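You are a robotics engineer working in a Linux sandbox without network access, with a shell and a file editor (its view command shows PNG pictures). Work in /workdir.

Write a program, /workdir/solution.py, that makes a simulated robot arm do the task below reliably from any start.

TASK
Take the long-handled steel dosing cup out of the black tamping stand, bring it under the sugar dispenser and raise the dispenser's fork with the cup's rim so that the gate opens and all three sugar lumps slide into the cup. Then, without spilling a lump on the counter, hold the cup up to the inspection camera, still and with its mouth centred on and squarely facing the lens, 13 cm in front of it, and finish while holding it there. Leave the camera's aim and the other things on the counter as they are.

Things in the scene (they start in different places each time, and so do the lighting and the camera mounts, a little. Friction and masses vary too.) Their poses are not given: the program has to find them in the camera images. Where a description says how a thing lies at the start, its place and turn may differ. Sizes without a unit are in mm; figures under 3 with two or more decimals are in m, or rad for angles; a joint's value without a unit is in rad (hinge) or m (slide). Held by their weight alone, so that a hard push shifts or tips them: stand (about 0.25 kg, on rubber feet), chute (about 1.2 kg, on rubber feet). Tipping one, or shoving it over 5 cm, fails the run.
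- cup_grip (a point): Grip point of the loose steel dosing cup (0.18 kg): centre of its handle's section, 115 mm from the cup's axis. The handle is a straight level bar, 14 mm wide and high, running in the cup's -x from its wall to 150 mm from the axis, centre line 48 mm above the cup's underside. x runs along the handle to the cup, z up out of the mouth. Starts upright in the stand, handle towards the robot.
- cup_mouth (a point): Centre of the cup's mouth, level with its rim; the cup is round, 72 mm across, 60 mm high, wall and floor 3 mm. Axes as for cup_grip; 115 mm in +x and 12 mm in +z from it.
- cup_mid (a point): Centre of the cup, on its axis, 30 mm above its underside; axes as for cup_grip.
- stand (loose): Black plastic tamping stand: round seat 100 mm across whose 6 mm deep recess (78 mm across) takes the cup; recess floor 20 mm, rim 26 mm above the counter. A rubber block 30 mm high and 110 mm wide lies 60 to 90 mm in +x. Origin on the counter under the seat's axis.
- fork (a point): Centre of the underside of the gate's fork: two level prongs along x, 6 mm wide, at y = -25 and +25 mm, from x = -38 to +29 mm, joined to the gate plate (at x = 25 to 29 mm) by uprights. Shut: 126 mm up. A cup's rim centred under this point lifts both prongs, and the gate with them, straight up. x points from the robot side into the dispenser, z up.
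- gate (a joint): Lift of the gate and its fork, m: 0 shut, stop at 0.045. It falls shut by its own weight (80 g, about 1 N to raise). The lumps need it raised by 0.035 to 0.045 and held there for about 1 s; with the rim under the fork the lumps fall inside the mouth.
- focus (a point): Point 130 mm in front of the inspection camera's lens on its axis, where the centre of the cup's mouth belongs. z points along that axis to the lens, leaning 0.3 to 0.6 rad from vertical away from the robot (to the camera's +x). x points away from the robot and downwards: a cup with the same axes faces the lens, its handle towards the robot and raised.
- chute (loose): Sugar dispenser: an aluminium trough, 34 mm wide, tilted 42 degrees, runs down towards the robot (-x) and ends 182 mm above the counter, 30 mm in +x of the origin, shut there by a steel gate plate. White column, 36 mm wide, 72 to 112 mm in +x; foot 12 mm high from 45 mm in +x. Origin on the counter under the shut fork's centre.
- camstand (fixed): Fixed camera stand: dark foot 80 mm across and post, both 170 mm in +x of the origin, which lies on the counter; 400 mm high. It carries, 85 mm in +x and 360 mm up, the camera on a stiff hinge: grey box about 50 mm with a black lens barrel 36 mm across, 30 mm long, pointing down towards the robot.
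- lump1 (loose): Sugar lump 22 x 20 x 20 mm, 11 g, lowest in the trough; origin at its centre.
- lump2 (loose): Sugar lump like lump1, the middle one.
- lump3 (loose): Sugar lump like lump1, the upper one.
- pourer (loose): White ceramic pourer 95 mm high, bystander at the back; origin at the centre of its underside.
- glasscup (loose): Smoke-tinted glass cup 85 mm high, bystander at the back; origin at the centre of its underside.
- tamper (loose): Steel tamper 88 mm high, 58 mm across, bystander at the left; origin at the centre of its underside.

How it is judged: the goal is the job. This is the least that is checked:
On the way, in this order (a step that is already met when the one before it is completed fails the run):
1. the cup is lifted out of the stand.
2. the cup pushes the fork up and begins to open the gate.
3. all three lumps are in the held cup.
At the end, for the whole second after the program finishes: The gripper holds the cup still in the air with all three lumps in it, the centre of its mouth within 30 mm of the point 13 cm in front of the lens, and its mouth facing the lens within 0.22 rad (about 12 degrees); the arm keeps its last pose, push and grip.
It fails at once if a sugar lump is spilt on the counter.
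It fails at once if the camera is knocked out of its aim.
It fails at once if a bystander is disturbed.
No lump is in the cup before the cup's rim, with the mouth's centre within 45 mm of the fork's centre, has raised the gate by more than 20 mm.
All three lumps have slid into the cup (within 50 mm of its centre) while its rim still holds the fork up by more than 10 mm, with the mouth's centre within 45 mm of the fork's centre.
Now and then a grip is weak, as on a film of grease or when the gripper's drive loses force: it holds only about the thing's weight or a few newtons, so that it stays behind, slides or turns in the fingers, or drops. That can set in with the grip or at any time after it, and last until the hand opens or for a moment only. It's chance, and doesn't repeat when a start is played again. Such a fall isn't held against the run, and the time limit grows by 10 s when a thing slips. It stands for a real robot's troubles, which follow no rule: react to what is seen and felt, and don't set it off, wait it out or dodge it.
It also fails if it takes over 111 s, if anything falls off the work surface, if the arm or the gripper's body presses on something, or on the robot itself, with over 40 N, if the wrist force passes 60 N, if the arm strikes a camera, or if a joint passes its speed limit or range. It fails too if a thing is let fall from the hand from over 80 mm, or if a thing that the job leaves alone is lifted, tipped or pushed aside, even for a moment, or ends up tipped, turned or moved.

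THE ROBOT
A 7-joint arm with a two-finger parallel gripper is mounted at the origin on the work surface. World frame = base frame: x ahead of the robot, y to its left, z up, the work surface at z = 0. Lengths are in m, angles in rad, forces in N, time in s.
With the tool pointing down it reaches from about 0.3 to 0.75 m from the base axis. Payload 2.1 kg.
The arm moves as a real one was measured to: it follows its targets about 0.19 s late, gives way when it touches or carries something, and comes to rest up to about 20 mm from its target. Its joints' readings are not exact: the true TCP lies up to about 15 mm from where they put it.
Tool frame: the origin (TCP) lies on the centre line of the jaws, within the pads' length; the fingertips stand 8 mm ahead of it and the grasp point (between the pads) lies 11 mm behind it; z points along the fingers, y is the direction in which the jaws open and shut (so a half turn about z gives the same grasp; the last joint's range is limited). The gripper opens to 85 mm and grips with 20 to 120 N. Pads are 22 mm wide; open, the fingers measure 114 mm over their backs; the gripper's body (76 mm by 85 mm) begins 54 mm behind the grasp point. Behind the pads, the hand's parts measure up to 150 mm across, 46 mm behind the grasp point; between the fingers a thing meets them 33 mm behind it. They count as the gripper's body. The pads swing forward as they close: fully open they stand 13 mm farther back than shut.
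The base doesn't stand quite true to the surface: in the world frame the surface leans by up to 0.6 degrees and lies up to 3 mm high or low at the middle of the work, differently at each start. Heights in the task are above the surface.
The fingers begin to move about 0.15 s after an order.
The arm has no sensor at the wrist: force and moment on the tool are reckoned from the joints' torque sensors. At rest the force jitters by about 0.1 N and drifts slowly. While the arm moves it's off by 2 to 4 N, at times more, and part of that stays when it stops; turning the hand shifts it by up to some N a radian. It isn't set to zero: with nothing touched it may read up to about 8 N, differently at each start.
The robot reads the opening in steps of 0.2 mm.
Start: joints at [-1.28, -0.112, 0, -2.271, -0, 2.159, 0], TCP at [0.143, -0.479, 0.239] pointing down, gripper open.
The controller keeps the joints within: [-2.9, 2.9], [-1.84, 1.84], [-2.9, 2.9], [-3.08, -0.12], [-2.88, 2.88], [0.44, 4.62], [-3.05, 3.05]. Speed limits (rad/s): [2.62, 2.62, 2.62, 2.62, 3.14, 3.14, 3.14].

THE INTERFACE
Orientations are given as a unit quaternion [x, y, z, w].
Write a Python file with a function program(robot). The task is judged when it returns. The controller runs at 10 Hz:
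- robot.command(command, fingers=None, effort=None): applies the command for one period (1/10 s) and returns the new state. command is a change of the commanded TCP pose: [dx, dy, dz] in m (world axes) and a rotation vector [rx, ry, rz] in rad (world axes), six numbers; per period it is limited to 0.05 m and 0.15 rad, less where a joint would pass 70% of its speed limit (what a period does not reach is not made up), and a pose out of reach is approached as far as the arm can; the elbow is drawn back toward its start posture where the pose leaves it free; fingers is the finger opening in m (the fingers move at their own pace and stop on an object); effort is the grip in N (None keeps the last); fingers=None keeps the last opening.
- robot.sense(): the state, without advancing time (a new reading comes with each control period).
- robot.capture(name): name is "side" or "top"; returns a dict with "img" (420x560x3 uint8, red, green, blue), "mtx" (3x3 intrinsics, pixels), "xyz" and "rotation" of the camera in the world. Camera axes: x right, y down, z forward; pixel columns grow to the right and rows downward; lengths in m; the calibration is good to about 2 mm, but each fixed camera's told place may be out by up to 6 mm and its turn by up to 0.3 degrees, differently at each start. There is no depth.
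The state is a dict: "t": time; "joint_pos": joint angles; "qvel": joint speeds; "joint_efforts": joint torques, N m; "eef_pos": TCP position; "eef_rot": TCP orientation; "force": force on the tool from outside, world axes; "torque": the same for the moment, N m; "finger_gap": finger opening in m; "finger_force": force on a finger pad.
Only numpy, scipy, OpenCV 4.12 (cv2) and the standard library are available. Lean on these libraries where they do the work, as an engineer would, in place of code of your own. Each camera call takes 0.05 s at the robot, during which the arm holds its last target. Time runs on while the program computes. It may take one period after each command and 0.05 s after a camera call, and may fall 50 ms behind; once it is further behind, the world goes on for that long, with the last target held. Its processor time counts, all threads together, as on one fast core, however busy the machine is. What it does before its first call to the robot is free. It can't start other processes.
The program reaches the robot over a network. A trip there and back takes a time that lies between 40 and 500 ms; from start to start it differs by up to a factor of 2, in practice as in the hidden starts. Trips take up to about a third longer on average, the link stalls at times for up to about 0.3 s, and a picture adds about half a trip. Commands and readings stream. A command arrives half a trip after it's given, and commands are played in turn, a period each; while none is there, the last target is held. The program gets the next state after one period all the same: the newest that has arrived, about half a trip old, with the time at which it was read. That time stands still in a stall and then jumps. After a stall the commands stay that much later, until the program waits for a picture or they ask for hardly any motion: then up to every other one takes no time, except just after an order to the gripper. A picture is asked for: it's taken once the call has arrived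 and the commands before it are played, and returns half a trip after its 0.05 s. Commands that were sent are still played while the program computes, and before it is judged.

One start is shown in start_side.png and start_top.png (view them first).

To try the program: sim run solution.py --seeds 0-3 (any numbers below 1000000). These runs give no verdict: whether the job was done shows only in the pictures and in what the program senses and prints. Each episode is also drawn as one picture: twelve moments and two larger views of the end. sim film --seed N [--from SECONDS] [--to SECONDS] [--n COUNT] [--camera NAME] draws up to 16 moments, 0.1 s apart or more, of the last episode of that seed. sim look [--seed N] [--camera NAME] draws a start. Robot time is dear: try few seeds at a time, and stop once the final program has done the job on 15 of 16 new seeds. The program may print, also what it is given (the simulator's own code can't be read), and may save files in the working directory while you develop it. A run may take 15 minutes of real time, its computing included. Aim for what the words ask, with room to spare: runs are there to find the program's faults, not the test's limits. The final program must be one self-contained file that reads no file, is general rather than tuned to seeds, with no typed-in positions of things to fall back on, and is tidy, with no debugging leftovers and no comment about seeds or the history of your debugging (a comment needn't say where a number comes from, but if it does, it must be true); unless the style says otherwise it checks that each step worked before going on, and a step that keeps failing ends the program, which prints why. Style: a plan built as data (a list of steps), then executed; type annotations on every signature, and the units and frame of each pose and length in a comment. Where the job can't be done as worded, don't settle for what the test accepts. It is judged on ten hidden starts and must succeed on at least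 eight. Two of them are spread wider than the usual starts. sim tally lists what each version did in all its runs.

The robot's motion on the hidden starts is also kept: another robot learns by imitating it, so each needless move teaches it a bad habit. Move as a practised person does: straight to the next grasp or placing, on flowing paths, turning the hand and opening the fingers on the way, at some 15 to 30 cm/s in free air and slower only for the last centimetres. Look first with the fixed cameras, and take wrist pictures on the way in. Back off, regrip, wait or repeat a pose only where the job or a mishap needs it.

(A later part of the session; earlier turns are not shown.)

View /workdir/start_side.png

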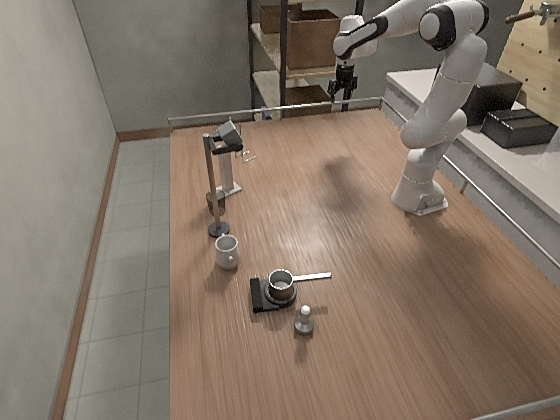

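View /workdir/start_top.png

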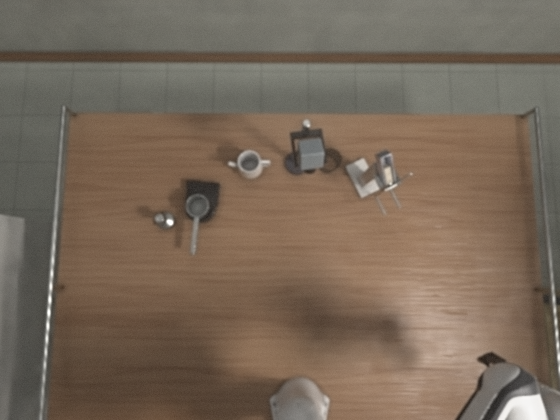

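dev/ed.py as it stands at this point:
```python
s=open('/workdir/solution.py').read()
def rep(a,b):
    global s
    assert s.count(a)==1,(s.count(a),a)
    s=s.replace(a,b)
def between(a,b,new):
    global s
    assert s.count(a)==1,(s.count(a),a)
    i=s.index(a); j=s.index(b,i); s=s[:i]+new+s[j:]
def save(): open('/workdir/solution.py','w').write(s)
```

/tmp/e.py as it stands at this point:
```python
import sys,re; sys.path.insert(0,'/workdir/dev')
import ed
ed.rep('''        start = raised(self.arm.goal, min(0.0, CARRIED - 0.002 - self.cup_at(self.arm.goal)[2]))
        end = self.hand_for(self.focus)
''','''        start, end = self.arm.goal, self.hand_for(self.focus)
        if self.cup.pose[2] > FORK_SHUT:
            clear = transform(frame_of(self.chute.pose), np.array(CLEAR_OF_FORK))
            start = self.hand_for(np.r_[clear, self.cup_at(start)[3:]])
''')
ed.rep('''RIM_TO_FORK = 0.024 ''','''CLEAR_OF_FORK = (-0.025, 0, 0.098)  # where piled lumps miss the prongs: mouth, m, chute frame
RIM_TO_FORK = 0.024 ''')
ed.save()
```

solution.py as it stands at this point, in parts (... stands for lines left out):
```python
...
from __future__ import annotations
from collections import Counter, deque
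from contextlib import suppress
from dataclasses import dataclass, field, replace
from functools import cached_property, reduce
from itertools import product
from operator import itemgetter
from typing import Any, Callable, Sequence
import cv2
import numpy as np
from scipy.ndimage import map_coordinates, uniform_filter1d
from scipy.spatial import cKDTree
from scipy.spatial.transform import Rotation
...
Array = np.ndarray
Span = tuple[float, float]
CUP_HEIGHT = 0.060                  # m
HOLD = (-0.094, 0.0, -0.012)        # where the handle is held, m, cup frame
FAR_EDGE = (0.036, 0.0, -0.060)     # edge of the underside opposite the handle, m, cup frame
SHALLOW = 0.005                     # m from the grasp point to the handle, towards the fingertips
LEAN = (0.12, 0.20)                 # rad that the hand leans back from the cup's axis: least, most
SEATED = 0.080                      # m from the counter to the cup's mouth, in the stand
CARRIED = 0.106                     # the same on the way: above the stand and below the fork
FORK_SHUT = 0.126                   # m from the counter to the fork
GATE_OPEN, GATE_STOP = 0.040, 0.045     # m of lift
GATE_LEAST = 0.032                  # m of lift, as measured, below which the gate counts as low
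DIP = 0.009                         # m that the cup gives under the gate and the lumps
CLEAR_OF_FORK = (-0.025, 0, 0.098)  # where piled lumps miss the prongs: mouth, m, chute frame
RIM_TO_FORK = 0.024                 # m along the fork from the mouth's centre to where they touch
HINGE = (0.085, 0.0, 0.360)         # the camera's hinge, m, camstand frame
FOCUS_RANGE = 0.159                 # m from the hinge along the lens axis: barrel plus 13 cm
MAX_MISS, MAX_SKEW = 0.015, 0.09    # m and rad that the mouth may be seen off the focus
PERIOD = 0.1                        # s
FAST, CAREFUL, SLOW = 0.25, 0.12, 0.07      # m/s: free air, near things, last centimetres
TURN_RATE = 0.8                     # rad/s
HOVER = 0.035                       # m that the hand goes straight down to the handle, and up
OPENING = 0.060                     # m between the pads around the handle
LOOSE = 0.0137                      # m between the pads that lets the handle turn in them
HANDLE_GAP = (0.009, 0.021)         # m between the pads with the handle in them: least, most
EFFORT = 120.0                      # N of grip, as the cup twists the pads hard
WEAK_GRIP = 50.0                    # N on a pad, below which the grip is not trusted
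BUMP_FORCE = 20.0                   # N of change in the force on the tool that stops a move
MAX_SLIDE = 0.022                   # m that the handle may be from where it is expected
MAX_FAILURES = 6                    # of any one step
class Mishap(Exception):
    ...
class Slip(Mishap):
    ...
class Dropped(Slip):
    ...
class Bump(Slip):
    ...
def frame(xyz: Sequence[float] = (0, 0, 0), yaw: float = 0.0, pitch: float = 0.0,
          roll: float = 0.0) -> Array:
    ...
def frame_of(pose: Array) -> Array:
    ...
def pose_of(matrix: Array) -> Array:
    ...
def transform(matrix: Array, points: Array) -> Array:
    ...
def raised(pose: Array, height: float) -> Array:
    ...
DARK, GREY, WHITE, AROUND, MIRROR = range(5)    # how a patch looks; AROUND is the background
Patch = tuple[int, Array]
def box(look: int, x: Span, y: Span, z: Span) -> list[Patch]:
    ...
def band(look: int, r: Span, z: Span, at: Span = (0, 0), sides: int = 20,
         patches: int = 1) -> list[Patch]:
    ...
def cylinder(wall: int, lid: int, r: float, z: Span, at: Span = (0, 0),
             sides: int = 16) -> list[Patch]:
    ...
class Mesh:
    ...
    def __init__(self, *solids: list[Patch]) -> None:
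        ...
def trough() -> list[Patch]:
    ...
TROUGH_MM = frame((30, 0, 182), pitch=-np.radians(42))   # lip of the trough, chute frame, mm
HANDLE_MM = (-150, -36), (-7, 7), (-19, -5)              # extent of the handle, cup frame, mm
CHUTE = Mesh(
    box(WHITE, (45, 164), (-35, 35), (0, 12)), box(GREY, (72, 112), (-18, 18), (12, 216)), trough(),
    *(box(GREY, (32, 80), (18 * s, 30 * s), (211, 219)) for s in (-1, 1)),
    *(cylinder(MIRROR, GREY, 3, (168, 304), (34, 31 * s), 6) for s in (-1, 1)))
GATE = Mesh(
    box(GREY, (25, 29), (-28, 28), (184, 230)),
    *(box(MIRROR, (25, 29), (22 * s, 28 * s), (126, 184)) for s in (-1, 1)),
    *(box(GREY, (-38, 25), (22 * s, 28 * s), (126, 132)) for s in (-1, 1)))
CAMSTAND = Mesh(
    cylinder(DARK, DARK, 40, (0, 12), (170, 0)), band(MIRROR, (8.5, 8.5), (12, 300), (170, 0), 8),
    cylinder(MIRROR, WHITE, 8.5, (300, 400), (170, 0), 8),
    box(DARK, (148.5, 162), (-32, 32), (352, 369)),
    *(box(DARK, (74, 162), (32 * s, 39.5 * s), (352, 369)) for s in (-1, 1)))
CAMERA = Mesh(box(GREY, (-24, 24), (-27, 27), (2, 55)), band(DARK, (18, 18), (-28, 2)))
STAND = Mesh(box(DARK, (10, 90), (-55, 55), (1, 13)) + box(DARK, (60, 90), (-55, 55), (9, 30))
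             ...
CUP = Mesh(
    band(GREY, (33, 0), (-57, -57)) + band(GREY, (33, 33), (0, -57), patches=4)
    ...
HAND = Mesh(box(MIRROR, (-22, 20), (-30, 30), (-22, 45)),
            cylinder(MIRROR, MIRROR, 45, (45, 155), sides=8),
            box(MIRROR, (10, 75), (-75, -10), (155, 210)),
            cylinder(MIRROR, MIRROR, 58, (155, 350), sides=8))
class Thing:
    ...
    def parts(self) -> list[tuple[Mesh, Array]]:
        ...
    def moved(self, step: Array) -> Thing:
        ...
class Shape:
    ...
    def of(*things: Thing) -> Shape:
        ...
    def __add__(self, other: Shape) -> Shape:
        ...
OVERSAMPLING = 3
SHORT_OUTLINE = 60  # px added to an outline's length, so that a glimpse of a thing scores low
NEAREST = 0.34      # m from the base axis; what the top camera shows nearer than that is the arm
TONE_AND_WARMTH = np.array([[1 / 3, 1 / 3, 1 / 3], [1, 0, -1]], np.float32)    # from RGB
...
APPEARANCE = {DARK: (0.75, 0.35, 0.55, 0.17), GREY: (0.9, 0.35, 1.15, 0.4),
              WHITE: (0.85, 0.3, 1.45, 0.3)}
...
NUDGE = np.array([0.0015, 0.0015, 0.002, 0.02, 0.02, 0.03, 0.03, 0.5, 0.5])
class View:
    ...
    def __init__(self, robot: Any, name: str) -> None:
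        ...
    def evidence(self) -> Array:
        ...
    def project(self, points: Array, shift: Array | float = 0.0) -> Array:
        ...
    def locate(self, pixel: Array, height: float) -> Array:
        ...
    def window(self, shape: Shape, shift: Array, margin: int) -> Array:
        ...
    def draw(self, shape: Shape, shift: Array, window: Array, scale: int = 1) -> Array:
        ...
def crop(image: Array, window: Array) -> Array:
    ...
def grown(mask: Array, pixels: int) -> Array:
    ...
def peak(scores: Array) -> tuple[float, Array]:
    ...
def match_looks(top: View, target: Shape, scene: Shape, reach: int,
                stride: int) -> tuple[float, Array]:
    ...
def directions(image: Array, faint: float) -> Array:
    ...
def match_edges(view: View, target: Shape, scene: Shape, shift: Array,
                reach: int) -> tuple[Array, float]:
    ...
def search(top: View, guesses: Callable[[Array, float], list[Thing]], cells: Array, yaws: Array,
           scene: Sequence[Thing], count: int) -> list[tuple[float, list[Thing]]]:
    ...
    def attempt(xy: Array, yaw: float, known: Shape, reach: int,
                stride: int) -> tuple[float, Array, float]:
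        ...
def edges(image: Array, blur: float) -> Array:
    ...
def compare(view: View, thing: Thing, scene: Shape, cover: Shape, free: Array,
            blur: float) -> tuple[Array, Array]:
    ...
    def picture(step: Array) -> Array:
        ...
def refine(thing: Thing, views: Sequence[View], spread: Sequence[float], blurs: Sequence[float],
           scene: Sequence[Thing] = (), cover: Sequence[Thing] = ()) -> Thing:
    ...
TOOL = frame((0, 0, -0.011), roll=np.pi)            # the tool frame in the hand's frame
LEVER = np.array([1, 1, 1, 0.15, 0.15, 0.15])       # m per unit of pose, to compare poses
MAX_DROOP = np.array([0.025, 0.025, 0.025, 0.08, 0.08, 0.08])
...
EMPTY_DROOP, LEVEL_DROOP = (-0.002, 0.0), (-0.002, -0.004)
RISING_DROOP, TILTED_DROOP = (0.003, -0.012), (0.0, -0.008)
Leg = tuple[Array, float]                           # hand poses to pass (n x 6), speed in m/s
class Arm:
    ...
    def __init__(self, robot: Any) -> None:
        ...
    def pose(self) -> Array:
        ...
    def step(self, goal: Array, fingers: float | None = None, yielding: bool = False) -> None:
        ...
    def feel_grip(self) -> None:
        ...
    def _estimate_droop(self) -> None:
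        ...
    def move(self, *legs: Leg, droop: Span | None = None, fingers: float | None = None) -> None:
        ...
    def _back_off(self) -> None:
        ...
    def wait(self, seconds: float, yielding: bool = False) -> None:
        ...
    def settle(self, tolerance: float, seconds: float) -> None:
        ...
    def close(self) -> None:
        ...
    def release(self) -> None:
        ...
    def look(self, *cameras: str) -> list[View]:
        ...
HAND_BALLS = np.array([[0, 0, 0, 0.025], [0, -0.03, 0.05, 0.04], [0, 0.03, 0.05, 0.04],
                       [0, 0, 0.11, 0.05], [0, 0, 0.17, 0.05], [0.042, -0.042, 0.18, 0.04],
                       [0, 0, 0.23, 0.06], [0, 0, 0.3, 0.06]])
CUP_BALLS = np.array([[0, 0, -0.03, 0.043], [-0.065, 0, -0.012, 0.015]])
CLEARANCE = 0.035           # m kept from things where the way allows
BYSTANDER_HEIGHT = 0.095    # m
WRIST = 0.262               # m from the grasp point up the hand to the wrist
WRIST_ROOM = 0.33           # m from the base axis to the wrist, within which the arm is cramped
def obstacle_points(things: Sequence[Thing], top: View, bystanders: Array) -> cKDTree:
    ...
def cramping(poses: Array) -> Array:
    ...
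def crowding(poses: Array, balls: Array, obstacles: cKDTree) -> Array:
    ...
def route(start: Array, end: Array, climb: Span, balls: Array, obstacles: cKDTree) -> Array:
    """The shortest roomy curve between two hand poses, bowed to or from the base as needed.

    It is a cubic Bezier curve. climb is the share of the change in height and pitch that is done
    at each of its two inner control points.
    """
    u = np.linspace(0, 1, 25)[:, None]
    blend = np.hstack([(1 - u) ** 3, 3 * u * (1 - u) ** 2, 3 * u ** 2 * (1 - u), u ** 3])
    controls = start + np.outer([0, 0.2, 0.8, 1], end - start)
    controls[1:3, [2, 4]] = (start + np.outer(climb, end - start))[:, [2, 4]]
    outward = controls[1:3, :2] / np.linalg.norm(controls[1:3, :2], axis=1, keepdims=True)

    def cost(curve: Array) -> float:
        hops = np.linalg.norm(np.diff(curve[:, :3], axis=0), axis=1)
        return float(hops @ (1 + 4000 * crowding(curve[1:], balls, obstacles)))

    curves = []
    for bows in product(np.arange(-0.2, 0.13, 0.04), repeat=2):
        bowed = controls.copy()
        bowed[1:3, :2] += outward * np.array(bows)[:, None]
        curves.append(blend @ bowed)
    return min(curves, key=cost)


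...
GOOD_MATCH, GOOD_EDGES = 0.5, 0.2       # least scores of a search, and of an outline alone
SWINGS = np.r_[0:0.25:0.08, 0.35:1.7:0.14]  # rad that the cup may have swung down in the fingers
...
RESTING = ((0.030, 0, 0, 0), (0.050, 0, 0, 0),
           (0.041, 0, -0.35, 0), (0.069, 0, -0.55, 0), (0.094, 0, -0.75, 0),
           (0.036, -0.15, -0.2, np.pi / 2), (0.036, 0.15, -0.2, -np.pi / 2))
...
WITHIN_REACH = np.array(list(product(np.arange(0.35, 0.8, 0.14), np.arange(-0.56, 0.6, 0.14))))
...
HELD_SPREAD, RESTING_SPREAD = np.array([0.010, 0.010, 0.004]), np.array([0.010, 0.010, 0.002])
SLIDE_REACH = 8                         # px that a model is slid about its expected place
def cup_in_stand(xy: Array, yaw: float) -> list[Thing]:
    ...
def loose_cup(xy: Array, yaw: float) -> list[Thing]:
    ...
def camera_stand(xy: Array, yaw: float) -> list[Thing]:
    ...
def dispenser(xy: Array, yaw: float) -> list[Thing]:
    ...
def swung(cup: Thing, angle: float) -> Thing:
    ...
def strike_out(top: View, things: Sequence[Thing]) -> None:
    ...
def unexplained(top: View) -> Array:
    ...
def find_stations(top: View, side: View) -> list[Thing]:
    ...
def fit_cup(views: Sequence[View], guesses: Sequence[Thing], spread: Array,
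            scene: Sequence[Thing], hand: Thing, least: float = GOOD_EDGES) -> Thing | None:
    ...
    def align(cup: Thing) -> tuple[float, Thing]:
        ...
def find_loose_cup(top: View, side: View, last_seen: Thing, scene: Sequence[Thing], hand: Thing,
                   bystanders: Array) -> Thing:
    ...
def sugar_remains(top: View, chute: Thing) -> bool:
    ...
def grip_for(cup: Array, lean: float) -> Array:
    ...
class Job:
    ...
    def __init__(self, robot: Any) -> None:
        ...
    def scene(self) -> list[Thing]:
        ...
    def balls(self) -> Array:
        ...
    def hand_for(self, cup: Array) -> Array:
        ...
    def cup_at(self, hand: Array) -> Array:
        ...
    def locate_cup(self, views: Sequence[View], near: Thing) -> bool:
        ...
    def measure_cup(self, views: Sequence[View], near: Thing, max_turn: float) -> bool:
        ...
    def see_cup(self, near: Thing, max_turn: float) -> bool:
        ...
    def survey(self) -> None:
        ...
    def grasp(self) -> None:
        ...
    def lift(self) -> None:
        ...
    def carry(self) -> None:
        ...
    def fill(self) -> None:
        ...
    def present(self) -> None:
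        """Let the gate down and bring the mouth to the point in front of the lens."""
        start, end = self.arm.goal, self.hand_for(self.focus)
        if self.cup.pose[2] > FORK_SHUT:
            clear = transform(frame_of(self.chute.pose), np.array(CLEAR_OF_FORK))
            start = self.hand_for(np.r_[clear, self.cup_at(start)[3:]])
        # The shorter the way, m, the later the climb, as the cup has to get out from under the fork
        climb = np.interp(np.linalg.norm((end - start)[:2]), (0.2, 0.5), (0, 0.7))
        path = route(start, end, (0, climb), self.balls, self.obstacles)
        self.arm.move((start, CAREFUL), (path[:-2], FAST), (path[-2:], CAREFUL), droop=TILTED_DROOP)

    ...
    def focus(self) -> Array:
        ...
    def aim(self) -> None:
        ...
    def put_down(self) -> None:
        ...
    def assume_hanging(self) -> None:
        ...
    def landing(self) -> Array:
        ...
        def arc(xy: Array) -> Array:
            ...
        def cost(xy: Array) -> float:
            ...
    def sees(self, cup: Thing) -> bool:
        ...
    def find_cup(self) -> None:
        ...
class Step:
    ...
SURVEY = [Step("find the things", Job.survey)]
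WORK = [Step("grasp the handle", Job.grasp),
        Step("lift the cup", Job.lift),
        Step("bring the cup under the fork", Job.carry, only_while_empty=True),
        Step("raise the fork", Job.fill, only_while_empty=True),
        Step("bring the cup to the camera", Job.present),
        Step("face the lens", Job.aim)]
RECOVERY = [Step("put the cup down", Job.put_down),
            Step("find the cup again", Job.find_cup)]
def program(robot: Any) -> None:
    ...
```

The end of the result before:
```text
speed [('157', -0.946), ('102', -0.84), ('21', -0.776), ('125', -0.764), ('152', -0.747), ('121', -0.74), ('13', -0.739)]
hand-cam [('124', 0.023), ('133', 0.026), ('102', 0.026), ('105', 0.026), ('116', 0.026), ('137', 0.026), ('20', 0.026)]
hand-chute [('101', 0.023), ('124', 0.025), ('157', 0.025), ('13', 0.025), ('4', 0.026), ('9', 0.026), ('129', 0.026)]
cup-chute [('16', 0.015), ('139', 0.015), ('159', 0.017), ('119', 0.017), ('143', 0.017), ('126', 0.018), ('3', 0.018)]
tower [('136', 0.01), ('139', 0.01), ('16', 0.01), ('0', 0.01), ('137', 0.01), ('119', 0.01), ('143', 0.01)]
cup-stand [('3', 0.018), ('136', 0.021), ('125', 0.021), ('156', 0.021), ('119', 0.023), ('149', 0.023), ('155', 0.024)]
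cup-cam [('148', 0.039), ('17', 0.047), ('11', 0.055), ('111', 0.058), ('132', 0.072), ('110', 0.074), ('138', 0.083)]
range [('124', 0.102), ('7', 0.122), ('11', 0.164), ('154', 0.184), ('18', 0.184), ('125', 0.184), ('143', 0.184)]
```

```bash
cd /workdir && cat > /tmp/e.py <<'E'
import sys,re; sys.path.insert(0,'/workdir/dev')
import ed
ed.rep('''        if self.cup.pose[2] > FORK_SHUT:
            clear''','''        if np.linalg.norm((self.cup.pose - self.chute.pose)[:2]) < 2 * RIM_TO_FORK:
            clear''')
ed.save()
E
python3 /tmp/e.py; sed -n 1,85p solution.py; sed -n '/^# -* arm$/,$p' solution.py | head -150
```

```bash
cd /workdir && sed -n '/^# -* finding things$/,$p' solution.py; python3 -m pyflakes solution.py 2>&1 | head
```

```text
"""Fill the dosing cup at the sugar dispenser and hold it up to the inspection camera.

Things are found by matching simple solid models to the pictures of the two fixed cameras.
The held cup is measured the same way, which cancels the arm's and the cameras' own errors.

Unless a comment says otherwise, lengths are in m, angles in rad, and frames are the world's.
A pose is [x, y, z, yaw, pitch, roll] (turns about z, then y, then x); a frame is its 4x4 matrix.
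The cup's frame is that of cup_mouth. The hand's frame has its origin at the grasp point, x ahead
and z up along the hand, so that it is level when the fingers point straight down.
"""
from __future__ import annotations

from collections import Counter, deque
from contextlib import suppress
from dataclasses import dataclass, field, replace
from functools import cached_property, reduce
from itertools import product
from operator import itemgetter
from typing import Any, Callable, Sequence

import cv2
import numpy as np
from scipy.ndimage import map_coordinates, uniform_filter1d
from scipy.spatial import cKDTree
from scipy.spatial.transform import Rotation

cv2.setNumThreads(1)

Array = np.ndarray
Span = tuple[float, float]

CUP_HEIGHT = 0.060                  # m
HOLD = (-0.094, 0.0, -0.012)        # where the handle is held, m, cup frame
FAR_EDGE = (0.036, 0.0, -0.060)     # edge of the underside opposite the handle, m, cup frame
SHALLOW = 0.005                     # m from the grasp point to the handle, towards the fingertips
LEAN = (0.12, 0.20)                 # rad that the hand leans back from the cup's axis: least, most

SEATED = 0.080                      # m from the counter to the cup's mouth, in the stand
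CARRIED = 0.106                     # the same on the way: above the stand and below the fork
FORK_SHUT = 0.126                   # m from the counter to the fork
GATE_OPEN, GATE_STOP = 0.040, 0.045     # m of lift
GATE_LEAST = 0.032                  # m of lift, as measured, below which the gate counts as low
DIP = 0.009                         # m that the cup gives under the gate and the lumps
CLEAR_OF_FORK = (-0.025, 0, 0.098)  # where piled lumps miss the prongs: mouth, m, chute frame
RIM_TO_FORK = 0.024                 # m along the fork from the mouth's centre to where they touch
HINGE = (0.085, 0.0, 0.360)         # the camera's hinge, m, camstand frame
FOCUS_RANGE = 0.159                 # m from the hinge along the lens axis: barrel plus 13 cm
MAX_MISS, MAX_SKEW = 0.015, 0.09    # m and rad that the mouth may be seen off the focus

PERIOD = 0.1                        # s
FAST, CAREFUL, SLOW = 0.25, 0.12, 0.07      # m/s: free air, near things, last centimetres
TURN_RATE = 0.8                     # rad/s
HOVER = 0.035                       # m that the hand goes straight down to the handle, and up
OPENING = 0.060                     # m between the pads around the handle
LOOSE = 0.0137                      # m between the pads that lets the handle turn in them
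HANDLE_GAP = (0.009, 0.021)         # m between the pads with the handle in them: least, most
EFFORT = 120.0                      # N of grip, as the cup twists the pads hard
WEAK_GRIP = 50.0                    # N on a pad, below which the grip is not trusted
BUMP_FORCE = 20.0                   # N of change in the force on the tool that stops a move
MAX_SLIDE = 0.022                   # m that the handle may be from where it is expected
MAX_FAILURES = 6                    # of any one step


class Mishap(Exception):
    """A step did not work."""


class Slip(Mishap):
    """The hold on the cup can't be trusted, so the cup has to be taken anew."""


class Dropped(Slip):
    """The cup is no longer in the hand."""


class Bump(Slip):
    """The hand or the cup ran into something, and the arm has backed off."""


# ---------------------------------------------------------------------------------- geometry

def frame(xyz: Sequence[float] = (0, 0, 0), yaw: float = 0.0, pitch: float = 0.0,
          roll: float = 0.0) -> Array:
    matrix = np.eye(4)
    matrix[:3, :3] = reduce(np.matmul, (cv2.Rodrigues(np.array(turn, float))[0] for turn in
# --------------------------------------------------------------------------------------- arm

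TOOL = frame((0, 0, -0.011), roll=np.pi)            # the tool frame in the hand's frame
LEVER = np.array([1, 1, 1, 0.15, 0.15, 0.15])       # m per unit of pose, to compare poses
MAX_DROOP = np.array([0.025, 0.025, 0.025, 0.08, 0.08, 0.08])
# How far friction and the cup's weight were seen to keep the hand off its target: outward, up; m
EMPTY_DROOP, LEVEL_DROOP = (-0.002, 0.0), (-0.002, -0.004)
RISING_DROOP, TILTED_DROOP = (0.003, -0.012), (0.0, -0.008)
Leg = tuple[Array, float]                           # hand poses to pass (n x 6), speed in m/s


class Arm:
    """Streams hand poses and makes up for the way the arm falls short of them."""

    def __init__(self, robot: Any) -> None:
        self.robot = robot
        self.state = robot.sense()
        self.goal = self.pose                       # where the hand is meant to be
        self.sent = deque([self.goal] * 9, maxlen=9)    # the poses last commanded
        self.droop = np.zeros(6)                    # measured pose less commanded pose
        self.holding = False                        # the handle should be between the pads
        self.firm = False                           # and they should be pressing on it

    @property
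    def pose(self) -> Array:
        """The hand's pose as the joints read it."""
        tool = frame(self.state["eef_pos"])
        tool[:3, :3] = Rotation.from_quat(self.state["eef_rot"]).as_matrix()
        return pose_of(tool @ np.linalg.inv(TOOL))

    def step(self, goal: Array, fingers: float | None = None, yielding: bool = False) -> None:
        """One control period. A yielding arm does not push back against what deflects it."""
        command = goal - self.droop
        before, after = frame_of(self.sent[-1]) @ TOOL, frame_of(command) @ TOOL
        turn = Rotation.from_matrix(after[:3, :3] @ before[:3, :3].T).as_rotvec()
        last_read = self.state["t"]
        self.state = self.robot.command(np.r_[after[:3, 3] - before[:3, 3], turn], fingers,
                                        None if fingers is None else EFFORT)
        self.goal = goal
        self.sent.append(command)
        if self.state["t"] > last_read and not yielding:
            self._estimate_droop()
        self.feel_grip()

    def feel_grip(self) -> None:
        if self.holding and self.state["finger_gap"] < HANDLE_GAP[0]:
            self.holding = self.firm = False
            raise Dropped("the cup has left the fingers")
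        if self.firm and self.state["finger_force"] < WEAK_GRIP:
            self.firm = False
            raise Slip("the grip has gone weak")

    def _estimate_droop(self) -> None:
        """The delay varies, so compare the reading with the nearest of the recent commands."""
        recent = np.array(self.sent)[:-3]
        track = np.linspace(recent[:-1], recent[1:], 12).reshape(-1, 6)
        misses = self.pose - track
        miss = misses[np.linalg.norm((misses - self.droop) * LEVER, axis=1).argmin()]
        speed = np.linalg.norm((recent[-1] - recent[0]) * LEVER) / (PERIOD * (len(recent) - 1))
        gain = 0.35 * np.exp(-(speed / 0.08) ** 2)
        self.droop = np.clip(self.droop + gain * (miss - self.droop), -MAX_DROOP, MAX_DROOP)

    def move(self, *legs: Leg, droop: Span | None = None, fingers: float | None = None) -> None:
        """Pass through the legs' poses in one flowing motion, starting from the droop expected."""
        if droop is not None:
            outward = legs[-1][0].reshape(-1, 6)[-1, :2]
            self.droop = np.r_[droop[0] * outward / np.linalg.norm(outward), droop[1], 0, 0, 0]
        poses = np.vstack([self.goal] + [path for path, _ in legs])
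        speeds = np.concatenate([np.full(len(np.atleast_2d(path)), v) for path, v in legs])
        hops = np.diff(poses, axis=0)
        times = np.r_[0, np.cumsum(np.maximum(np.linalg.norm(hops[:, :3], axis=1) / speeds,
                                              np.abs(hops[:, 3:]).max(1) / TURN_RATE) + 1e-6)]
        ticks = np.arange(-2, np.ceil(times[-1] / PERIOD) + 4) * PERIOD
        path = np.column_stack([np.interp(ticks, times, values) for values in poses.T])
        for width in (4, 3):
            path = uniform_filter1d(path, width, axis=0, mode="nearest")
        calm = self.state["force"]
        for tick, pose in enumerate(path[1:]):
            self.step(pose, None if tick else fingers, yielding=tick < len(self.sent))
            if np.linalg.norm(self.state["force"] - calm) > BUMP_FORCE:
                self._back_off()
                raise Bump("the hand ran into something")

    def _back_off(self) -> None:
        """Take back the recent commands, since the arm is still catching up with them."""
        earlier = self.sent[0] + self.droop
        hops = 1 + int(np.linalg.norm((earlier - self.goal) * LEVER) / (FAST * PERIOD))
        for pose in np.linspace(self.goal, earlier, hops + 1)[1:]:
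            self.step(pose, yielding=True)

    def wait(self, seconds: float, yielding: bool = False) -> None:
        for _ in range(round(seconds / PERIOD)):
            self.step(self.goal, yielding=yielding)

    def settle(self, tolerance: float, seconds: float) -> None:
        """Hold the goal until the hand is within tolerance, m, or the time is up."""
        for _ in range(round(seconds / PERIOD)):
            if np.linalg.norm((self.pose - self.goal) * LEVER) < tolerance:
                break
            self.step(self.goal)

    def close(self) -> None:
        """Close the fingers on the handle, letting it centre the hand."""
        self.step(self.goal, fingers=0.0)
        for _ in range(20):
            self.step(self.goal, yielding=True)
            if self.state["finger_force"] > WEAK_GRIP or self.state["finger_gap"] < HANDLE_GAP[0]:
                break
        if self.state["finger_gap"] > HANDLE_GAP[1]:
            raise Slip("the fingers did not close on the handle")
        self.holding = self.firm = True
        self.feel_grip()

    def release(self) -> None:
        self.holding = self.firm = False
        self.step(self.goal, fingers=OPENING)
        self.wait(0.5, yielding=True)

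    def look(self, *cameras: str) -> list[View]:
        views = [View(self.robot, name) for name in cameras]
        self.state = self.robot.sense()
        self.sent.extend([self.sent[-1]] * len(self.sent))
        self.feel_grip()
        return views


# ------------------------------------------------------------------------------------ routes

# Balls that enclose the hand and wrist, and the cup: centre and radius, m, in their own frames
HAND_BALLS = np.array([[0, 0, 0, 0.025], [0, -0.03, 0.05, 0.04], [0, 0.03, 0.05, 0.04],
                       [0, 0, 0.11, 0.05], [0, 0, 0.17, 0.05], [0.042, -0.042, 0.18, 0.04],
                       [0, 0, 0.23, 0.06], [0, 0, 0.3, 0.06]])
CUP_BALLS = np.array([[0, 0, -0.03, 0.043], [-0.065, 0, -0.012, 0.015]])
CLEARANCE = 0.035           # m kept from things where the way allows
BYSTANDER_HEIGHT = 0.095    # m
WRIST = 0.262               # m from the grasp point up the hand to the wrist
WRIST_ROOM = 0.33           # m from the base axis to the wrist, within which the arm is cramped


def obstacle_points(things: Sequence[Thing], top: View, bystanders: Array) -> cKDTree:
    """Points on the things' edges and on the bystanders (a mask of top) ahead of the robot."""
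    corners = Shape.of(*things).quads[:, :4]
    points = list(np.linspace(corners, np.roll(corners, 1, axis=1), 12).reshape(-1, 3))
    for pixel in 3 * np.argwhere(bystanders[::3, ::3])[:, ::-1]:
        x, y, _ = top.locate(pixel, BYSTANDER_HEIGHT / 2)
        if x > 0.3:
            points += [(x, y, z) for z in np.linspace(0, BYSTANDER_HEIGHT, 4)]
    return cKDTree(np.unique(np.round(np.array(points) / 0.006), axis=0) * 0.006)
```

```text
# ---------------------------------------------------------------------------- finding things

GOOD_MATCH, GOOD_EDGES = 0.5, 0.2       # least scores of a search, and of an outline alone
SWINGS = np.r_[0:0.25:0.08, 0.35:1.7:0.14]  # rad that the cup may have swung down in the fingers
# How the cup can rest: its centre's height, m, and its yaw from the handle's apparent bearing, its
# pitch and its roll, rad. It stands on the counter or in the stand, has tipped back from there
# onto the end of its handle, or lies on either side.
RESTING = ((0.030, 0, 0, 0), (0.050, 0, 0, 0),
           (0.041, 0, -0.35, 0), (0.069, 0, -0.55, 0), (0.094, 0, -0.75, 0),
           (0.036, -0.15, -0.2, np.pi / 2), (0.036, 0.15, -0.2, -np.pi / 2))
# Centres of the cells of the counter that are searched, x and y, m
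WITHIN_REACH = np.array(list(product(np.arange(0.35, 0.8, 0.14), np.arange(-0.56, 0.6, 0.14))))
# How uncertain the cup's x, y and z are, m, in the hand and in one of the ways it can rest
HELD_SPREAD, RESTING_SPREAD = np.array([0.010, 0.010, 0.004]), np.array([0.010, 0.010, 0.002])
SLIDE_REACH = 8                         # px that a model is slid about its expected place


def cup_in_stand(xy: Array, yaw: float) -> list[Thing]:
    return [Thing(STAND, np.r_[xy, 0, yaw, 0, 0]), Thing(CUP, np.r_[xy, SEATED, yaw, 0, 0])]


def loose_cup(xy: Array, yaw: float) -> list[Thing]:
    return [Thing(CUP, np.r_[xy, (CUP_HEIGHT + SEATED) / 2, yaw, 0, 0])]


def camera_stand(xy: Array, yaw: float) -> list[Thing]:
    return [Thing(CAMSTAND, np.r_[xy, 0, yaw, 0, 0], joint=0.45)]


def dispenser(xy: Array, yaw: float) -> list[Thing]:
    return [Thing(CHUTE, np.r_[xy, 0, yaw, 0, 0])]


def swung(cup: Thing, angle: float) -> Thing:
    """The cup turned down about its hold by an angle, rad."""
    return cup.moved(np.r_[0, 0, 0, 0, angle, 0, 0, 0, 0])


def strike_out(top: View, things: Sequence[Thing]) -> None:
    """Keep the pixels of things that are accounted for out of later searches."""
    whole = np.array([[0, 0], top.rgb.shape[1::-1]])
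    top.evidence[grown(top.draw(Shape.of(*things), np.zeros(2), whole) > 0, 2)] = 0


def unexplained(top: View) -> Array:
    """Mask of the things that have not been struck out."""
    solid = (top.evidence[..., :AROUND].max(2) > 0.3).astype(np.uint8)
    return cv2.morphologyEx(solid, cv2.MORPH_OPEN, np.ones((5, 5), np.uint8)) > 0


def find_stations(top: View, side: View) -> list[Thing]:
    """The stand, the cup in it, the camstand and the chute."""
    things: list[Thing] = []
    for guesses in (cup_in_stand, camera_stand, dispenser):
        score, found = search(top, guesses, WITHIN_REACH, np.linspace(-0.8, 0.8, 13), things, 4)[0]
        if score < GOOD_MATCH:
            raise Mishap(f"no {guesses.__name__.replace('_', ' ')} is in sight")
        for index, thing in enumerate(found):
            tilt = 0.2 * (thing.mesh is CAMSTAND)
            things.append(refine(thing, [top], (0.02, 0.02, 0, 0.3, 0, 0, tilt, 0, 0),
                                 (2, 1.5, 1.2), things + found[index + 1:]))
        strike_out(top, things)
    scores, _ = match_edges(side, Shape.of(*things), Shape.of(), np.zeros(2), SLIDE_REACH)
    shift = peak(scores)[1] - SLIDE_REACH
    things = [replace(thing, shift=shift.astype(float)) for thing in things]
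    for index in range(1, len(things)):
        tilt = 0.2 * (things[index].mesh is CAMSTAND)
        things[index] = refine(things[index], [top, side], (0.01, 0.01, 0, 0.2, 0, 0, tilt, 1, 1),
                               (1.3, 1, 0.8), things[:index] + things[index + 1:])
    return things


def fit_cup(views: Sequence[View], guesses: Sequence[Thing], spread: Array,
            scene: Sequence[Thing], hand: Thing, least: float = GOOD_EDGES) -> Thing | None:
    """The best of the guesses fitted to the pictures, or None if no cup is seen there.

    The first guess is the likeliest; spread is the uncertainty of each one's x, y and z, m.
    """
    known = Shape.of(hand, *scene)
    grid = np.mgrid[-2.4:2.4:25j, -2.4:2.4:25j, -2.4:2.4:9j].reshape(3, -1).T   # in spreads

    def align(cup: Thing) -> tuple[float, Thing]:
        """The score at the place on which the views agree best, and the cup moved there."""
        agreement, outline = np.zeros(len(grid)), SHORT_OUTLINE
        for view in views:
            scores, seen = match_edges(view, Shape.of(cup), known, cup.shift, SLIDE_REACH)
            offsets = view.project(cup.pose[:3] + grid * spread) - view.project(cup.pose[:3])
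            agreement += map_coordinates(scores, offsets.T[::-1] + SLIDE_REACH, order=1)
            outline += seen
        merit = agreement / outline - 0.012 * (grid ** 2).sum(1)
        return merit.max(), cup.moved(np.r_[grid[merit.argmax()] * spread, np.zeros(6)])

    merits, cups = zip(*map(align, guesses))
    best = int(np.argmax(merits + 0.015 * np.eye(len(merits))[0]))
    if merits[best] < least:
        return None
    return refine(cups[best], views, (*spread, 0.04, 0.07, 0, 0, 0, 0), (1.5, 1.1, 0.8, 0.8),
                  scene, [hand])


def find_loose_cup(top: View, side: View, last_seen: Thing, scene: Sequence[Thing], hand: Thing,
                   bystanders: Array) -> Thing:
    """The cup, wherever it has come to rest with its mouth up."""
    top.evidence[grown(bystanders, 3)] = 0
    strike_out(top, [hand] + [thing for thing in scene if thing.mesh is not STAND])
    yaws = last_seen.pose[3] + np.linspace(-1.8, 1.8, 37)
    half = np.array([0, 0, CUP_HEIGHT / 2])
    guesses = []
    for score, (found,) in search(top, loose_cup, WITHIN_REACH, yaws, [*scene, hand], 6):
        if score > GOOD_MATCH:
            pixel, yaw = top.project(found.pose[:3] - half), found.pose[3]
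            for height, turn, pitch, roll in RESTING:
                centre = frame(top.locate(pixel, height), yaw + turn, pitch, roll)
                guesses.append(Thing(CUP, pose_of(centre @ frame(half)), shift=last_seen.shift))
    cup = guesses and fit_cup([top, side], guesses, RESTING_SPREAD, scene, hand, 2 * GOOD_EDGES)
    if not cup:
        raise Mishap("no cup is in sight")
    if abs(cup.pose[5]) > 0.5:
        raise Mishap("the cup lies on its side")
    return cup


def sugar_remains(top: View, chute: Thing) -> bool:
    """Whether the lower trough shows the cream colour of sugar, against its bare upper end."""
    along = np.r_[32:80:7, 102, 108, 114]
    spots = np.array([[(x, y, 20) for y in (-4, 0, 4)] for x in along], float)   # trough frame, mm
    pixels = top.project(transform(frame_of(chute.pose), transform(TROUGH_MM, spots) / 1000))
    warmth = map_coordinates(top.colour[..., 1], pixels.T[::-1], order=1).mean(0)
    return bool(warmth[:-3].max() - warmth[-3:].mean() > 7)


# --------------------------------------------------------------------------------------- job

def grip_for(cup: Array, lean: float) -> Array:
    """The hand's pose that takes the handle of a cup at a pose, leaning back by lean, rad."""
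    return pose_of(frame_of(cup) @ frame(HOLD, pitch=-lean) @ frame((0, 0, SHALLOW)))


class Job:
    """What is known of the scene, and the steps that act on it."""

    stand: Thing
    cup: Thing              # as last seen
    camstand: Thing
    chute: Thing
    bystanders: Array       # mask of the top picture
    obstacles: cKDTree

    def __init__(self, robot: Any) -> None:
        self.arm = Arm(robot)
        self.in_hand = np.eye(4)    # the cup's frame in the hand's, as the joints read that
        self.lean = 0.0             # the cup's pitch in the hand when it was taken, rad
        self.taken_from: Thing | None = None    # the cup as it rested then, until it is lifted
        self.gate_aim = GATE_OPEN   # m of lift
        self.filled = False

    @property
    def scene(self) -> list[Thing]:
        return [self.stand, self.camstand, self.chute]

    @property
    def balls(self) -> Array:
        cup = np.c_[transform(self.in_hand, CUP_BALLS[:, :3]), CUP_BALLS[:, 3]]
        return np.vstack([HAND_BALLS, cup]) if self.arm.holding else HAND_BALLS

    def hand_for(self, cup: Array) -> Array:
        """The hand's pose that puts the held cup at a pose."""
        return pose_of(frame_of(cup) @ np.linalg.inv(self.in_hand))

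    def cup_at(self, hand: Array) -> Array:
        """The held cup's pose for a pose of the hand."""
        return pose_of(frame_of(hand) @ self.in_hand)

    def locate_cup(self, views: Sequence[View], near: Thing) -> bool:
        """See how the cup lies in the hand, in the same terms as the thing that it is near."""
        hand = self.arm.pose
        expected = Thing(CUP, self.cup_at(hand), shift=near.shift)
        guesses = [swung(expected, angle) for angle in SWINGS]
        lift = np.clip(expected.pose[2] - FORK_SHUT, 0, GATE_STOP) * (near is self.chute)
        scene = [self.stand, self.camstand, replace(self.chute, joint=lift)]
        cup = fit_cup(views, guesses, HELD_SPREAD, scene, Thing(HAND, hand))
        if cup is not None:
            self.cup = cup
            self.in_hand = np.linalg.inv(frame_of(hand)) @ frame_of(cup.pose)
        return cup is not None

    def measure_cup(self, views: Sequence[View], near: Thing, max_turn: float) -> bool:
        """locate_cup, raising Slip if it has slid, or turned by more than max_turn, rad."""
        before = self.in_hand
        seen = self.locate_cup(views, near)
        slide = np.linalg.norm((self.in_hand - before) @ (*HOLD, 1))
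        if slide > MAX_SLIDE or pose_of(self.in_hand)[4] - self.lean > max_turn:
            raise Slip("the cup has moved in the fingers")
        return seen

    def see_cup(self, near: Thing, max_turn: float) -> bool:
        """measure_cup with the side camera, and with the top one as well if that shows nothing."""
        views = self.arm.look("side")
        return (self.measure_cup(views, near, max_turn)
                or self.measure_cup(views + self.arm.look("top"), near, max_turn))

    def survey(self) -> None:
        top, side = self.arm.look("top", "side")
        self.stand, self.cup, self.camstand, self.chute = find_stations(top, side)
        self.bystanders = unexplained(top)
        self.obstacles = obstacle_points(self.scene, top, self.bystanders)

    def grasp(self) -> None:
        """Take the handle from above, the hand leaning back as far as the arm has room for."""
        for lean in np.linspace(LEAN[1], LEAN[0], 5):
            self.lean = max(min(lean, self.cup.pose[4] + 0.5), -0.4)    # less on a tipped-back cup
            hand = grip_for(self.cup.pose, self.lean)
            if not cramping(np.array([hand, grip_for(self.chute.pose, self.lean)])).any():
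                break
        legs: list[Leg] = []
        if np.linalg.norm((hand - self.arm.goal)[:2]) > OPENING / 4:
            path = route(self.arm.goal, raised(hand, HOVER), (0.1, 0.6), HAND_BALLS, self.obstacles)
            legs = [(path[:-2], FAST), (path[-2:], 1.5 * CAREFUL)]
        self.arm.move(*legs, (hand, SLOW), droop=EMPTY_DROOP, fingers=OPENING)
        self.taken_from = self.cup
        self.arm.close()
        grasped = np.where([0, 0, 1, 0, 1, 0], self.arm.pose, hand)     # the jaws square the rest
        self.in_hand = np.linalg.inv(frame_of(grasped)) @ frame_of(self.cup.pose)

    def lift(self) -> None:
        """Lift the cup clear and level it, and see that it came along."""
        cup = self.cup_at(self.arm.goal)
        level = np.r_[cup[:2], max(cup[2] + HOVER, CARRIED), cup[3], 0, 0]
        self.arm.move((self.hand_for(level), CAREFUL), droop=RISING_DROOP)
        if not self.see_cup(self.cup, 0.15):
            raise Slip("the cup is not seen in the hand")
        self.taken_from = None
        if self.lean < LEAN[0] / 2:
            raise Slip("the hand leans over the cup")

    def carry(self) -> None:
        """Bring the cup under the fork, its handle turned aside if the hand needs the room."""
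        turns = np.linspace(-0.5, 0.5, 11)
        hands = np.array([self.hand_for(self.chute.pose + [0, 0, CARRIED, turn, 0, 0])
                          for turn in turns])
        end = hands[np.argmin(crowding(hands, HAND_BALLS, self.obstacles) + 0.001 * turns ** 2)]
        path = route(self.arm.goal, end, (0.3, 1), self.balls, self.obstacles)
        self.arm.move((path[:-2], FAST), (path[-2:], CAREFUL), droop=LEVEL_DROOP)
        if not self.measure_cup(self.arm.look("side", "top"), self.chute, 0.18):
            raise Slip("the cup is not seen under the fork")

    def fill(self) -> None:
        """Centre the rim under the fork, raise the gate and hold it until the trough is empty."""
        rim = np.r_[self.chute.pose[:2], FORK_SHUT, self.cup.pose[3], 0, 0]
        if self.cup.pose[2] < FORK_SHUT:
            path = [raised(rim, -0.004), raised(rim, self.gate_aim + DIP)]
        else:
            path = [raised(rim, self.gate_aim)]
        self.arm.move((np.array([self.hand_for(cup) for cup in path]), SLOW), droop=RISING_DROOP)
        self.arm.wait(0.6)
        side, top = self.arm.look("side", "top")
        if not self.measure_cup([side, top], self.chute, 0.35):
            raise Slip("the cup is not seen under the fork")
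        if self.cup.pose[2] + RIM_TO_FORK * abs(self.cup.pose[4]) < FORK_SHUT + GATE_LEAST:
            raise Mishap("the gate is not up far enough")
        if sugar_remains(top, self.chute):
            self.gate_aim = GATE_STOP
            raise Mishap("sugar is left in the trough")
        self.filled = True

    def present(self) -> None:
        """Let the gate down and bring the mouth to the point in front of the lens."""
        start, end = self.arm.goal, self.hand_for(self.focus)
        if np.linalg.norm((self.cup.pose - self.chute.pose)[:2]) < 2 * RIM_TO_FORK:
            clear = transform(frame_of(self.chute.pose), np.array(CLEAR_OF_FORK))
            start = self.hand_for(np.r_[clear, self.cup_at(start)[3:]])
        # The shorter the way, m, the later the climb, as the cup has to get out from under the fork
        climb = np.interp(np.linalg.norm((end - start)[:2]), (0.2, 0.5), (0, 0.7))
        path = route(start, end, (0, climb), self.balls, self.obstacles)
        self.arm.move((start, CAREFUL), (path[:-2], FAST), (path[-2:], CAREFUL), droop=TILTED_DROOP)

    @property
    def focus(self) -> Array:
        """The pose in which the cup faces the lens."""
        _, camera = self.camstand.parts()[1]
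        return pose_of(camera @ frame((0, 0, -FOCUS_RANGE)))

    def aim(self) -> None:
        """Come to rest with the mouth on the lens's axis, and see that it is."""
        goal = self.hand_for(self.focus)
        if np.abs(goal - self.arm.goal).max() > 1e-6:
            self.arm.move((goal, SLOW))
        self.arm.settle(0.005, 1.0)
        if not self.see_cup(self.camstand, 0.5):
            raise Mishap("the cup is not seen in front of the lens")
        miss = self.cup.pose - self.focus
        if np.linalg.norm(miss[:3]) > MAX_MISS or abs(miss[4]) > MAX_SKEW:
            raise Mishap("the mouth is off the lens's axis")

    def put_down(self) -> None:
        """Stand the cup where it was taken or on a free spot, rolling it upright, and let go."""
        self.arm.firm = False
        with suppress(Dropped, Bump):
            if self.arm.holding and self.taken_from:
                back = grip_for(self.taken_from.pose, self.lean)
                self.arm.move((back, SLOW), droop=EMPTY_DROOP, fingers=LOOSE)
            elif self.arm.holding:
                self.arm.wait(0.3)
                if not self.locate_cup(self.arm.look("side", "top"), self.cup):
                    self.assume_hanging()
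                arc = self.landing()
                above = raised(arc[0], np.clip(self.arm.goal[2] - arc[0, 2], 0, HOVER))
                with suppress(Bump):
                    self.arm.move((above, CAREFUL), (arc[0], SLOW), droop=LEVEL_DROOP)
                self.arm.move((arc, SLOW), droop=EMPTY_DROOP, fingers=LOOSE)
        self.arm.release()

    def assume_hanging(self) -> None:
        """Allow for a cup that can't be seen to hang straight down from the fingers."""
        cup = Thing(CUP, self.cup_at(self.arm.goal))
        hanging = swung(cup, np.pi / 2 - 0.1 - cup.pose[4])
        self.in_hand = np.linalg.inv(frame_of(self.arm.goal)) @ frame_of(hanging.pose)

    def landing(self) -> Array:
        """Hand poses that roll the cup upright about its lowest edge, on a free spot nearby."""
        hand = np.r_[self.arm.goal[:4], -self.lean, 0]
        cup = frame_of(hand) @ self.in_hand
        swing = max(np.arctan2(-cup[2, 0], cup[2, 2]), 0)
        edge = transform(cup, np.array(FAR_EDGE))[:2]
        lever = transform(np.linalg.inv(self.in_hand), np.zeros(3)) - FAR_EDGE  # cup frame

        def arc(xy: Array) -> Array:
            return np.array([np.r_[transform(frame((*xy, 0), hand[3], pitch), lever), hand[3:]]
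                             for pitch in np.linspace(swing, 0, 8)])

        def cost(xy: Array) -> float:
            standing = transform(frame((*xy, 0), hand[3]), CUP_BALLS[:, :3] - FAR_EDGE)
            gaps = self.obstacles.query(standing)[0] - CUP_BALLS[:, 3]
            return float(np.linalg.norm(xy - edge) + 400 * (
                crowding(arc(xy), HAND_BALLS, self.obstacles).mean()
                + (np.maximum(CLEARANCE - gaps, 0) ** 2).sum()))

        offsets = product(np.arange(-0.14, 0.09, 0.02), np.arange(-0.16, 0.17, 0.02))
        return arc(min(edge + list(offsets), key=cost))

    def sees(self, cup: Thing) -> bool:
        """Whether the cup rests as given, to within about a centimetre."""
        views = self.arm.look("top", "side")
        found = fit_cup(views, [cup], HELD_SPREAD, self.scene, Thing(HAND, self.arm.pose),
                        1.5 * GOOD_EDGES)
        return bool(found and np.linalg.norm((found.pose - cup.pose) * LEVER) < MAX_SLIDE / 2)

    def find_cup(self) -> None:
        """Unless the cup is where it was taken, draw the hand out of the way and look for it."""
        before, self.taken_from = self.taken_from, None
        if before and self.sees(before):
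            self.cup = before
            return
        up = np.r_[self.arm.goal[:2], max(self.arm.goal[2], 0.13), self.arm.goal[3:]]
        bearing = np.arctan2(up[1], up[0]) - np.copysign(0.35, up[1])
        aside = np.array([0.39 * np.cos(bearing), 0.39 * np.sin(bearing), 0.19, bearing, -0.15, 0])
        self.arm.move((up, CAREFUL), (route(up, aside, (0.3, 1), self.balls, self.obstacles), FAST))
        top, side = self.arm.look("top", "side")
        hand = Thing(HAND, self.arm.pose)
        self.cup = find_loose_cup(top, side, self.cup, self.scene, hand, self.bystanders)


# -------------------------------------------------------------------------------------- plan

@dataclass(frozen=True)
class Step:
    """An action that raises Mishap unless it finds that it worked."""
    name: str
    action: Callable[[Job], None]
    only_while_empty: bool = False


SURVEY = [Step("find the things", Job.survey)]
WORK = [Step("grasp the handle", Job.grasp),
        Step("lift the cup", Job.lift),
        Step("bring the cup under the fork", Job.carry, only_while_empty=True),
        Step("raise the fork", Job.fill, only_while_empty=True),
        Step("bring the cup to the camera", Job.present),
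        Step("face the lens", Job.aim)]
RECOVERY = [Step("put the cup down", Job.put_down),
            Step("find the cup again", Job.find_cup)]


def program(robot: Any) -> None:
    """Work through the plan. A failed step is repeated; after a slip the cup is taken anew."""
    job = Job(robot)
    plan = deque(SURVEY + WORK)
    failures: Counter[str] = Counter()
    while plan:
        step = plan.popleft()
        if step.only_while_empty and job.filled:
            continue
        try:
            step.action(job)
        except Mishap as mishap:
            failures[step.name] += 1
            if failures[step.name] >= MAX_FAILURES:
                print(f"Giving up: could not {step.name}, because {mishap}.")
                return
            print(f"Could not {step.name}, because {mishap}; trying again.")
            if isinstance(mishap, Slip):
                plan = deque(RECOVERY + WORK)
            else:
                plan.appendleft(step)
    miss = np.linalg.norm((job.cup.pose - job.focus)[:3])
    print(f"Done: the trough is empty and the mouth is seen {1000 * miss:.0f} mm from the focus.")
```

```bash
cd /workdir && cat > /tmp/e.py <<'E'
import sys,re; sys.path.insert(0,'/workdir/dev')
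import ed
ed.rep('''The held cup is measured the same way, which cancels the arm's and the cameras' own errors.''',
       '''The held cup is measured the same way, which largely cancels the arm's and the cameras' errors.''')
ed.rep('''0.08, 0.08, 0.08])
''','''0.08, 0.08, 0.08])   # m and rad, as a pose
''')
ed.rep('''# the tool frame in the hand's frame''','''# the tool frame in the hand's frame, m''')
ed.rep('''        if x > 0.3:
''','''        if x > 0.3:     # m; nearer than that is the robot
''')
ed.rep('''self.sent = deque([self.goal] * 9, maxlen=9)    # the poses last commanded''','''self.sent = deque([self.goal] * 9, maxlen=9)    # the hand's poses last commanded''')
ed.rep('''            path = [raised(rim, -0.004), raised(rim, self.gate_aim + DIP)]
''','''            path = [raised(rim, -0.004), raised(rim, self.gate_aim + DIP)]  # m above the shut fork
''')
ed.rep('''        self.arm.wait(0.6)
''','''        self.arm.wait(0.6)      # s; the pictures take up the rest of the lumps' time
''')
ed.rep('''        turns = np.linspace(-0.5, 0.5, 11)
''','''        turns = np.linspace(-0.5, 0.5, 11)      # rad of yaw from the chute's
''')
ed.rep('''        offsets = product(np.arange(-0.14, 0.09, 0.02), np.arange(-0.16, 0.17, 0.02))
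''','''        offsets = product(np.arange(-0.14, 0.09, 0.02), np.arange(-0.16, 0.17, 0.02))   # x, y, m
''')
ed.rep('''        up = np.r_[self.arm.goal[:2], max(self.arm.goal[2], 0.13)''','''        # Hand poses, m and rad: above the cup's handle, then back towards the base and to one side
        up = np.r_[self.arm.goal[:2], max(self.arm.goal[2], 0.13)''')
ed.rep('''    for bows in product(np.arange(-0.2, 0.13, 0.04), repeat=2):
''','''    for bows in product(np.arange(-0.2, 0.13, 0.04), repeat=2):     # m away from the base
''')
ed.rep('''        self.arm.settle(0.005, 1.0)
''','''        self.arm.settle(tolerance=0.005, seconds=1.0)
''')
ed.s=re.sub(r'(self\.(?:cup|chute|camstand)), (0\.15|0\.18|0\.35|0\.5)\):',r'\1, max_turn=\2):',ed.s)
ed.save()
E
python3 /tmp/e.py; awk 'length>100{print FILENAME": "FNR}' solution.py; grep -n "max_turn=" solution.py; md5sum solution.py; sim run solution.py --seeds 200-203
```

```text
887:        if not self.see_cup(self.cup, max_turn=0.15):
901:        if not self.measure_cup(self.arm.look("side", "top"), self.chute, max_turn=0.18):
914:        if not self.measure_cup([side, top], self.chute, max_turn=0.35):
946:        if not self.see_cup(self.camstand, max_turn=0.5):
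aeb2765eee632e14322a30ba90726453  solution.py
seed 200: ran (20.95 s, 1.41 s of it while the program computed)
  peaks (forces smoothed over 0.04 s; joint_speed as a share of its limit): {'wrist_N': 3.92, 'joint_speed': 0.35}
  printed:
    Done: the trough is empty and the mouth is seen 7 mm from the focus.
seed 201: ran (20.95 s, 1.59 s of it while the program computed)
  peaks (forces smoothed over 0.04 s; joint_speed as a share of its limit): {'wrist_N': 3.54, 'joint_speed': 0.46}
  printed:
    Done: the trough is empty and the mouth is seen 9 mm from the focus.
seed 202: ran (20.3 s, 1.41 s of it while the program computed)
  peaks (forces smoothed over 0.04 s; joint_speed as a share of its limit): {'wrist_N': 2.95, 'joint_speed': 0.39}
  printed:
    Done: the trough is empty and the mouth is seen 3 mm from the focus.
seed 203: ran (20.04 s, 1.44 s of it while the program computed)
  peaks (forces smoothed over 0.04 s; joint_speed as a share of its limit): {'wrist_N': 3.88, 'joint_speed': 0.35}
  printed:
    Done: the trough is empty and the mouth is seen 7 mm from the focus.
seed 200 drawn, picture: /workdir/pics/film_55_200.png
seed 201 drawn, picture: /workdir/pics/film_55_201.png
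seed 202 drawn, picture: /workdir/pics/film_55_202.png
seed 203 drawn, picture: /workdir/pics/film_55_203.png
4 run
```

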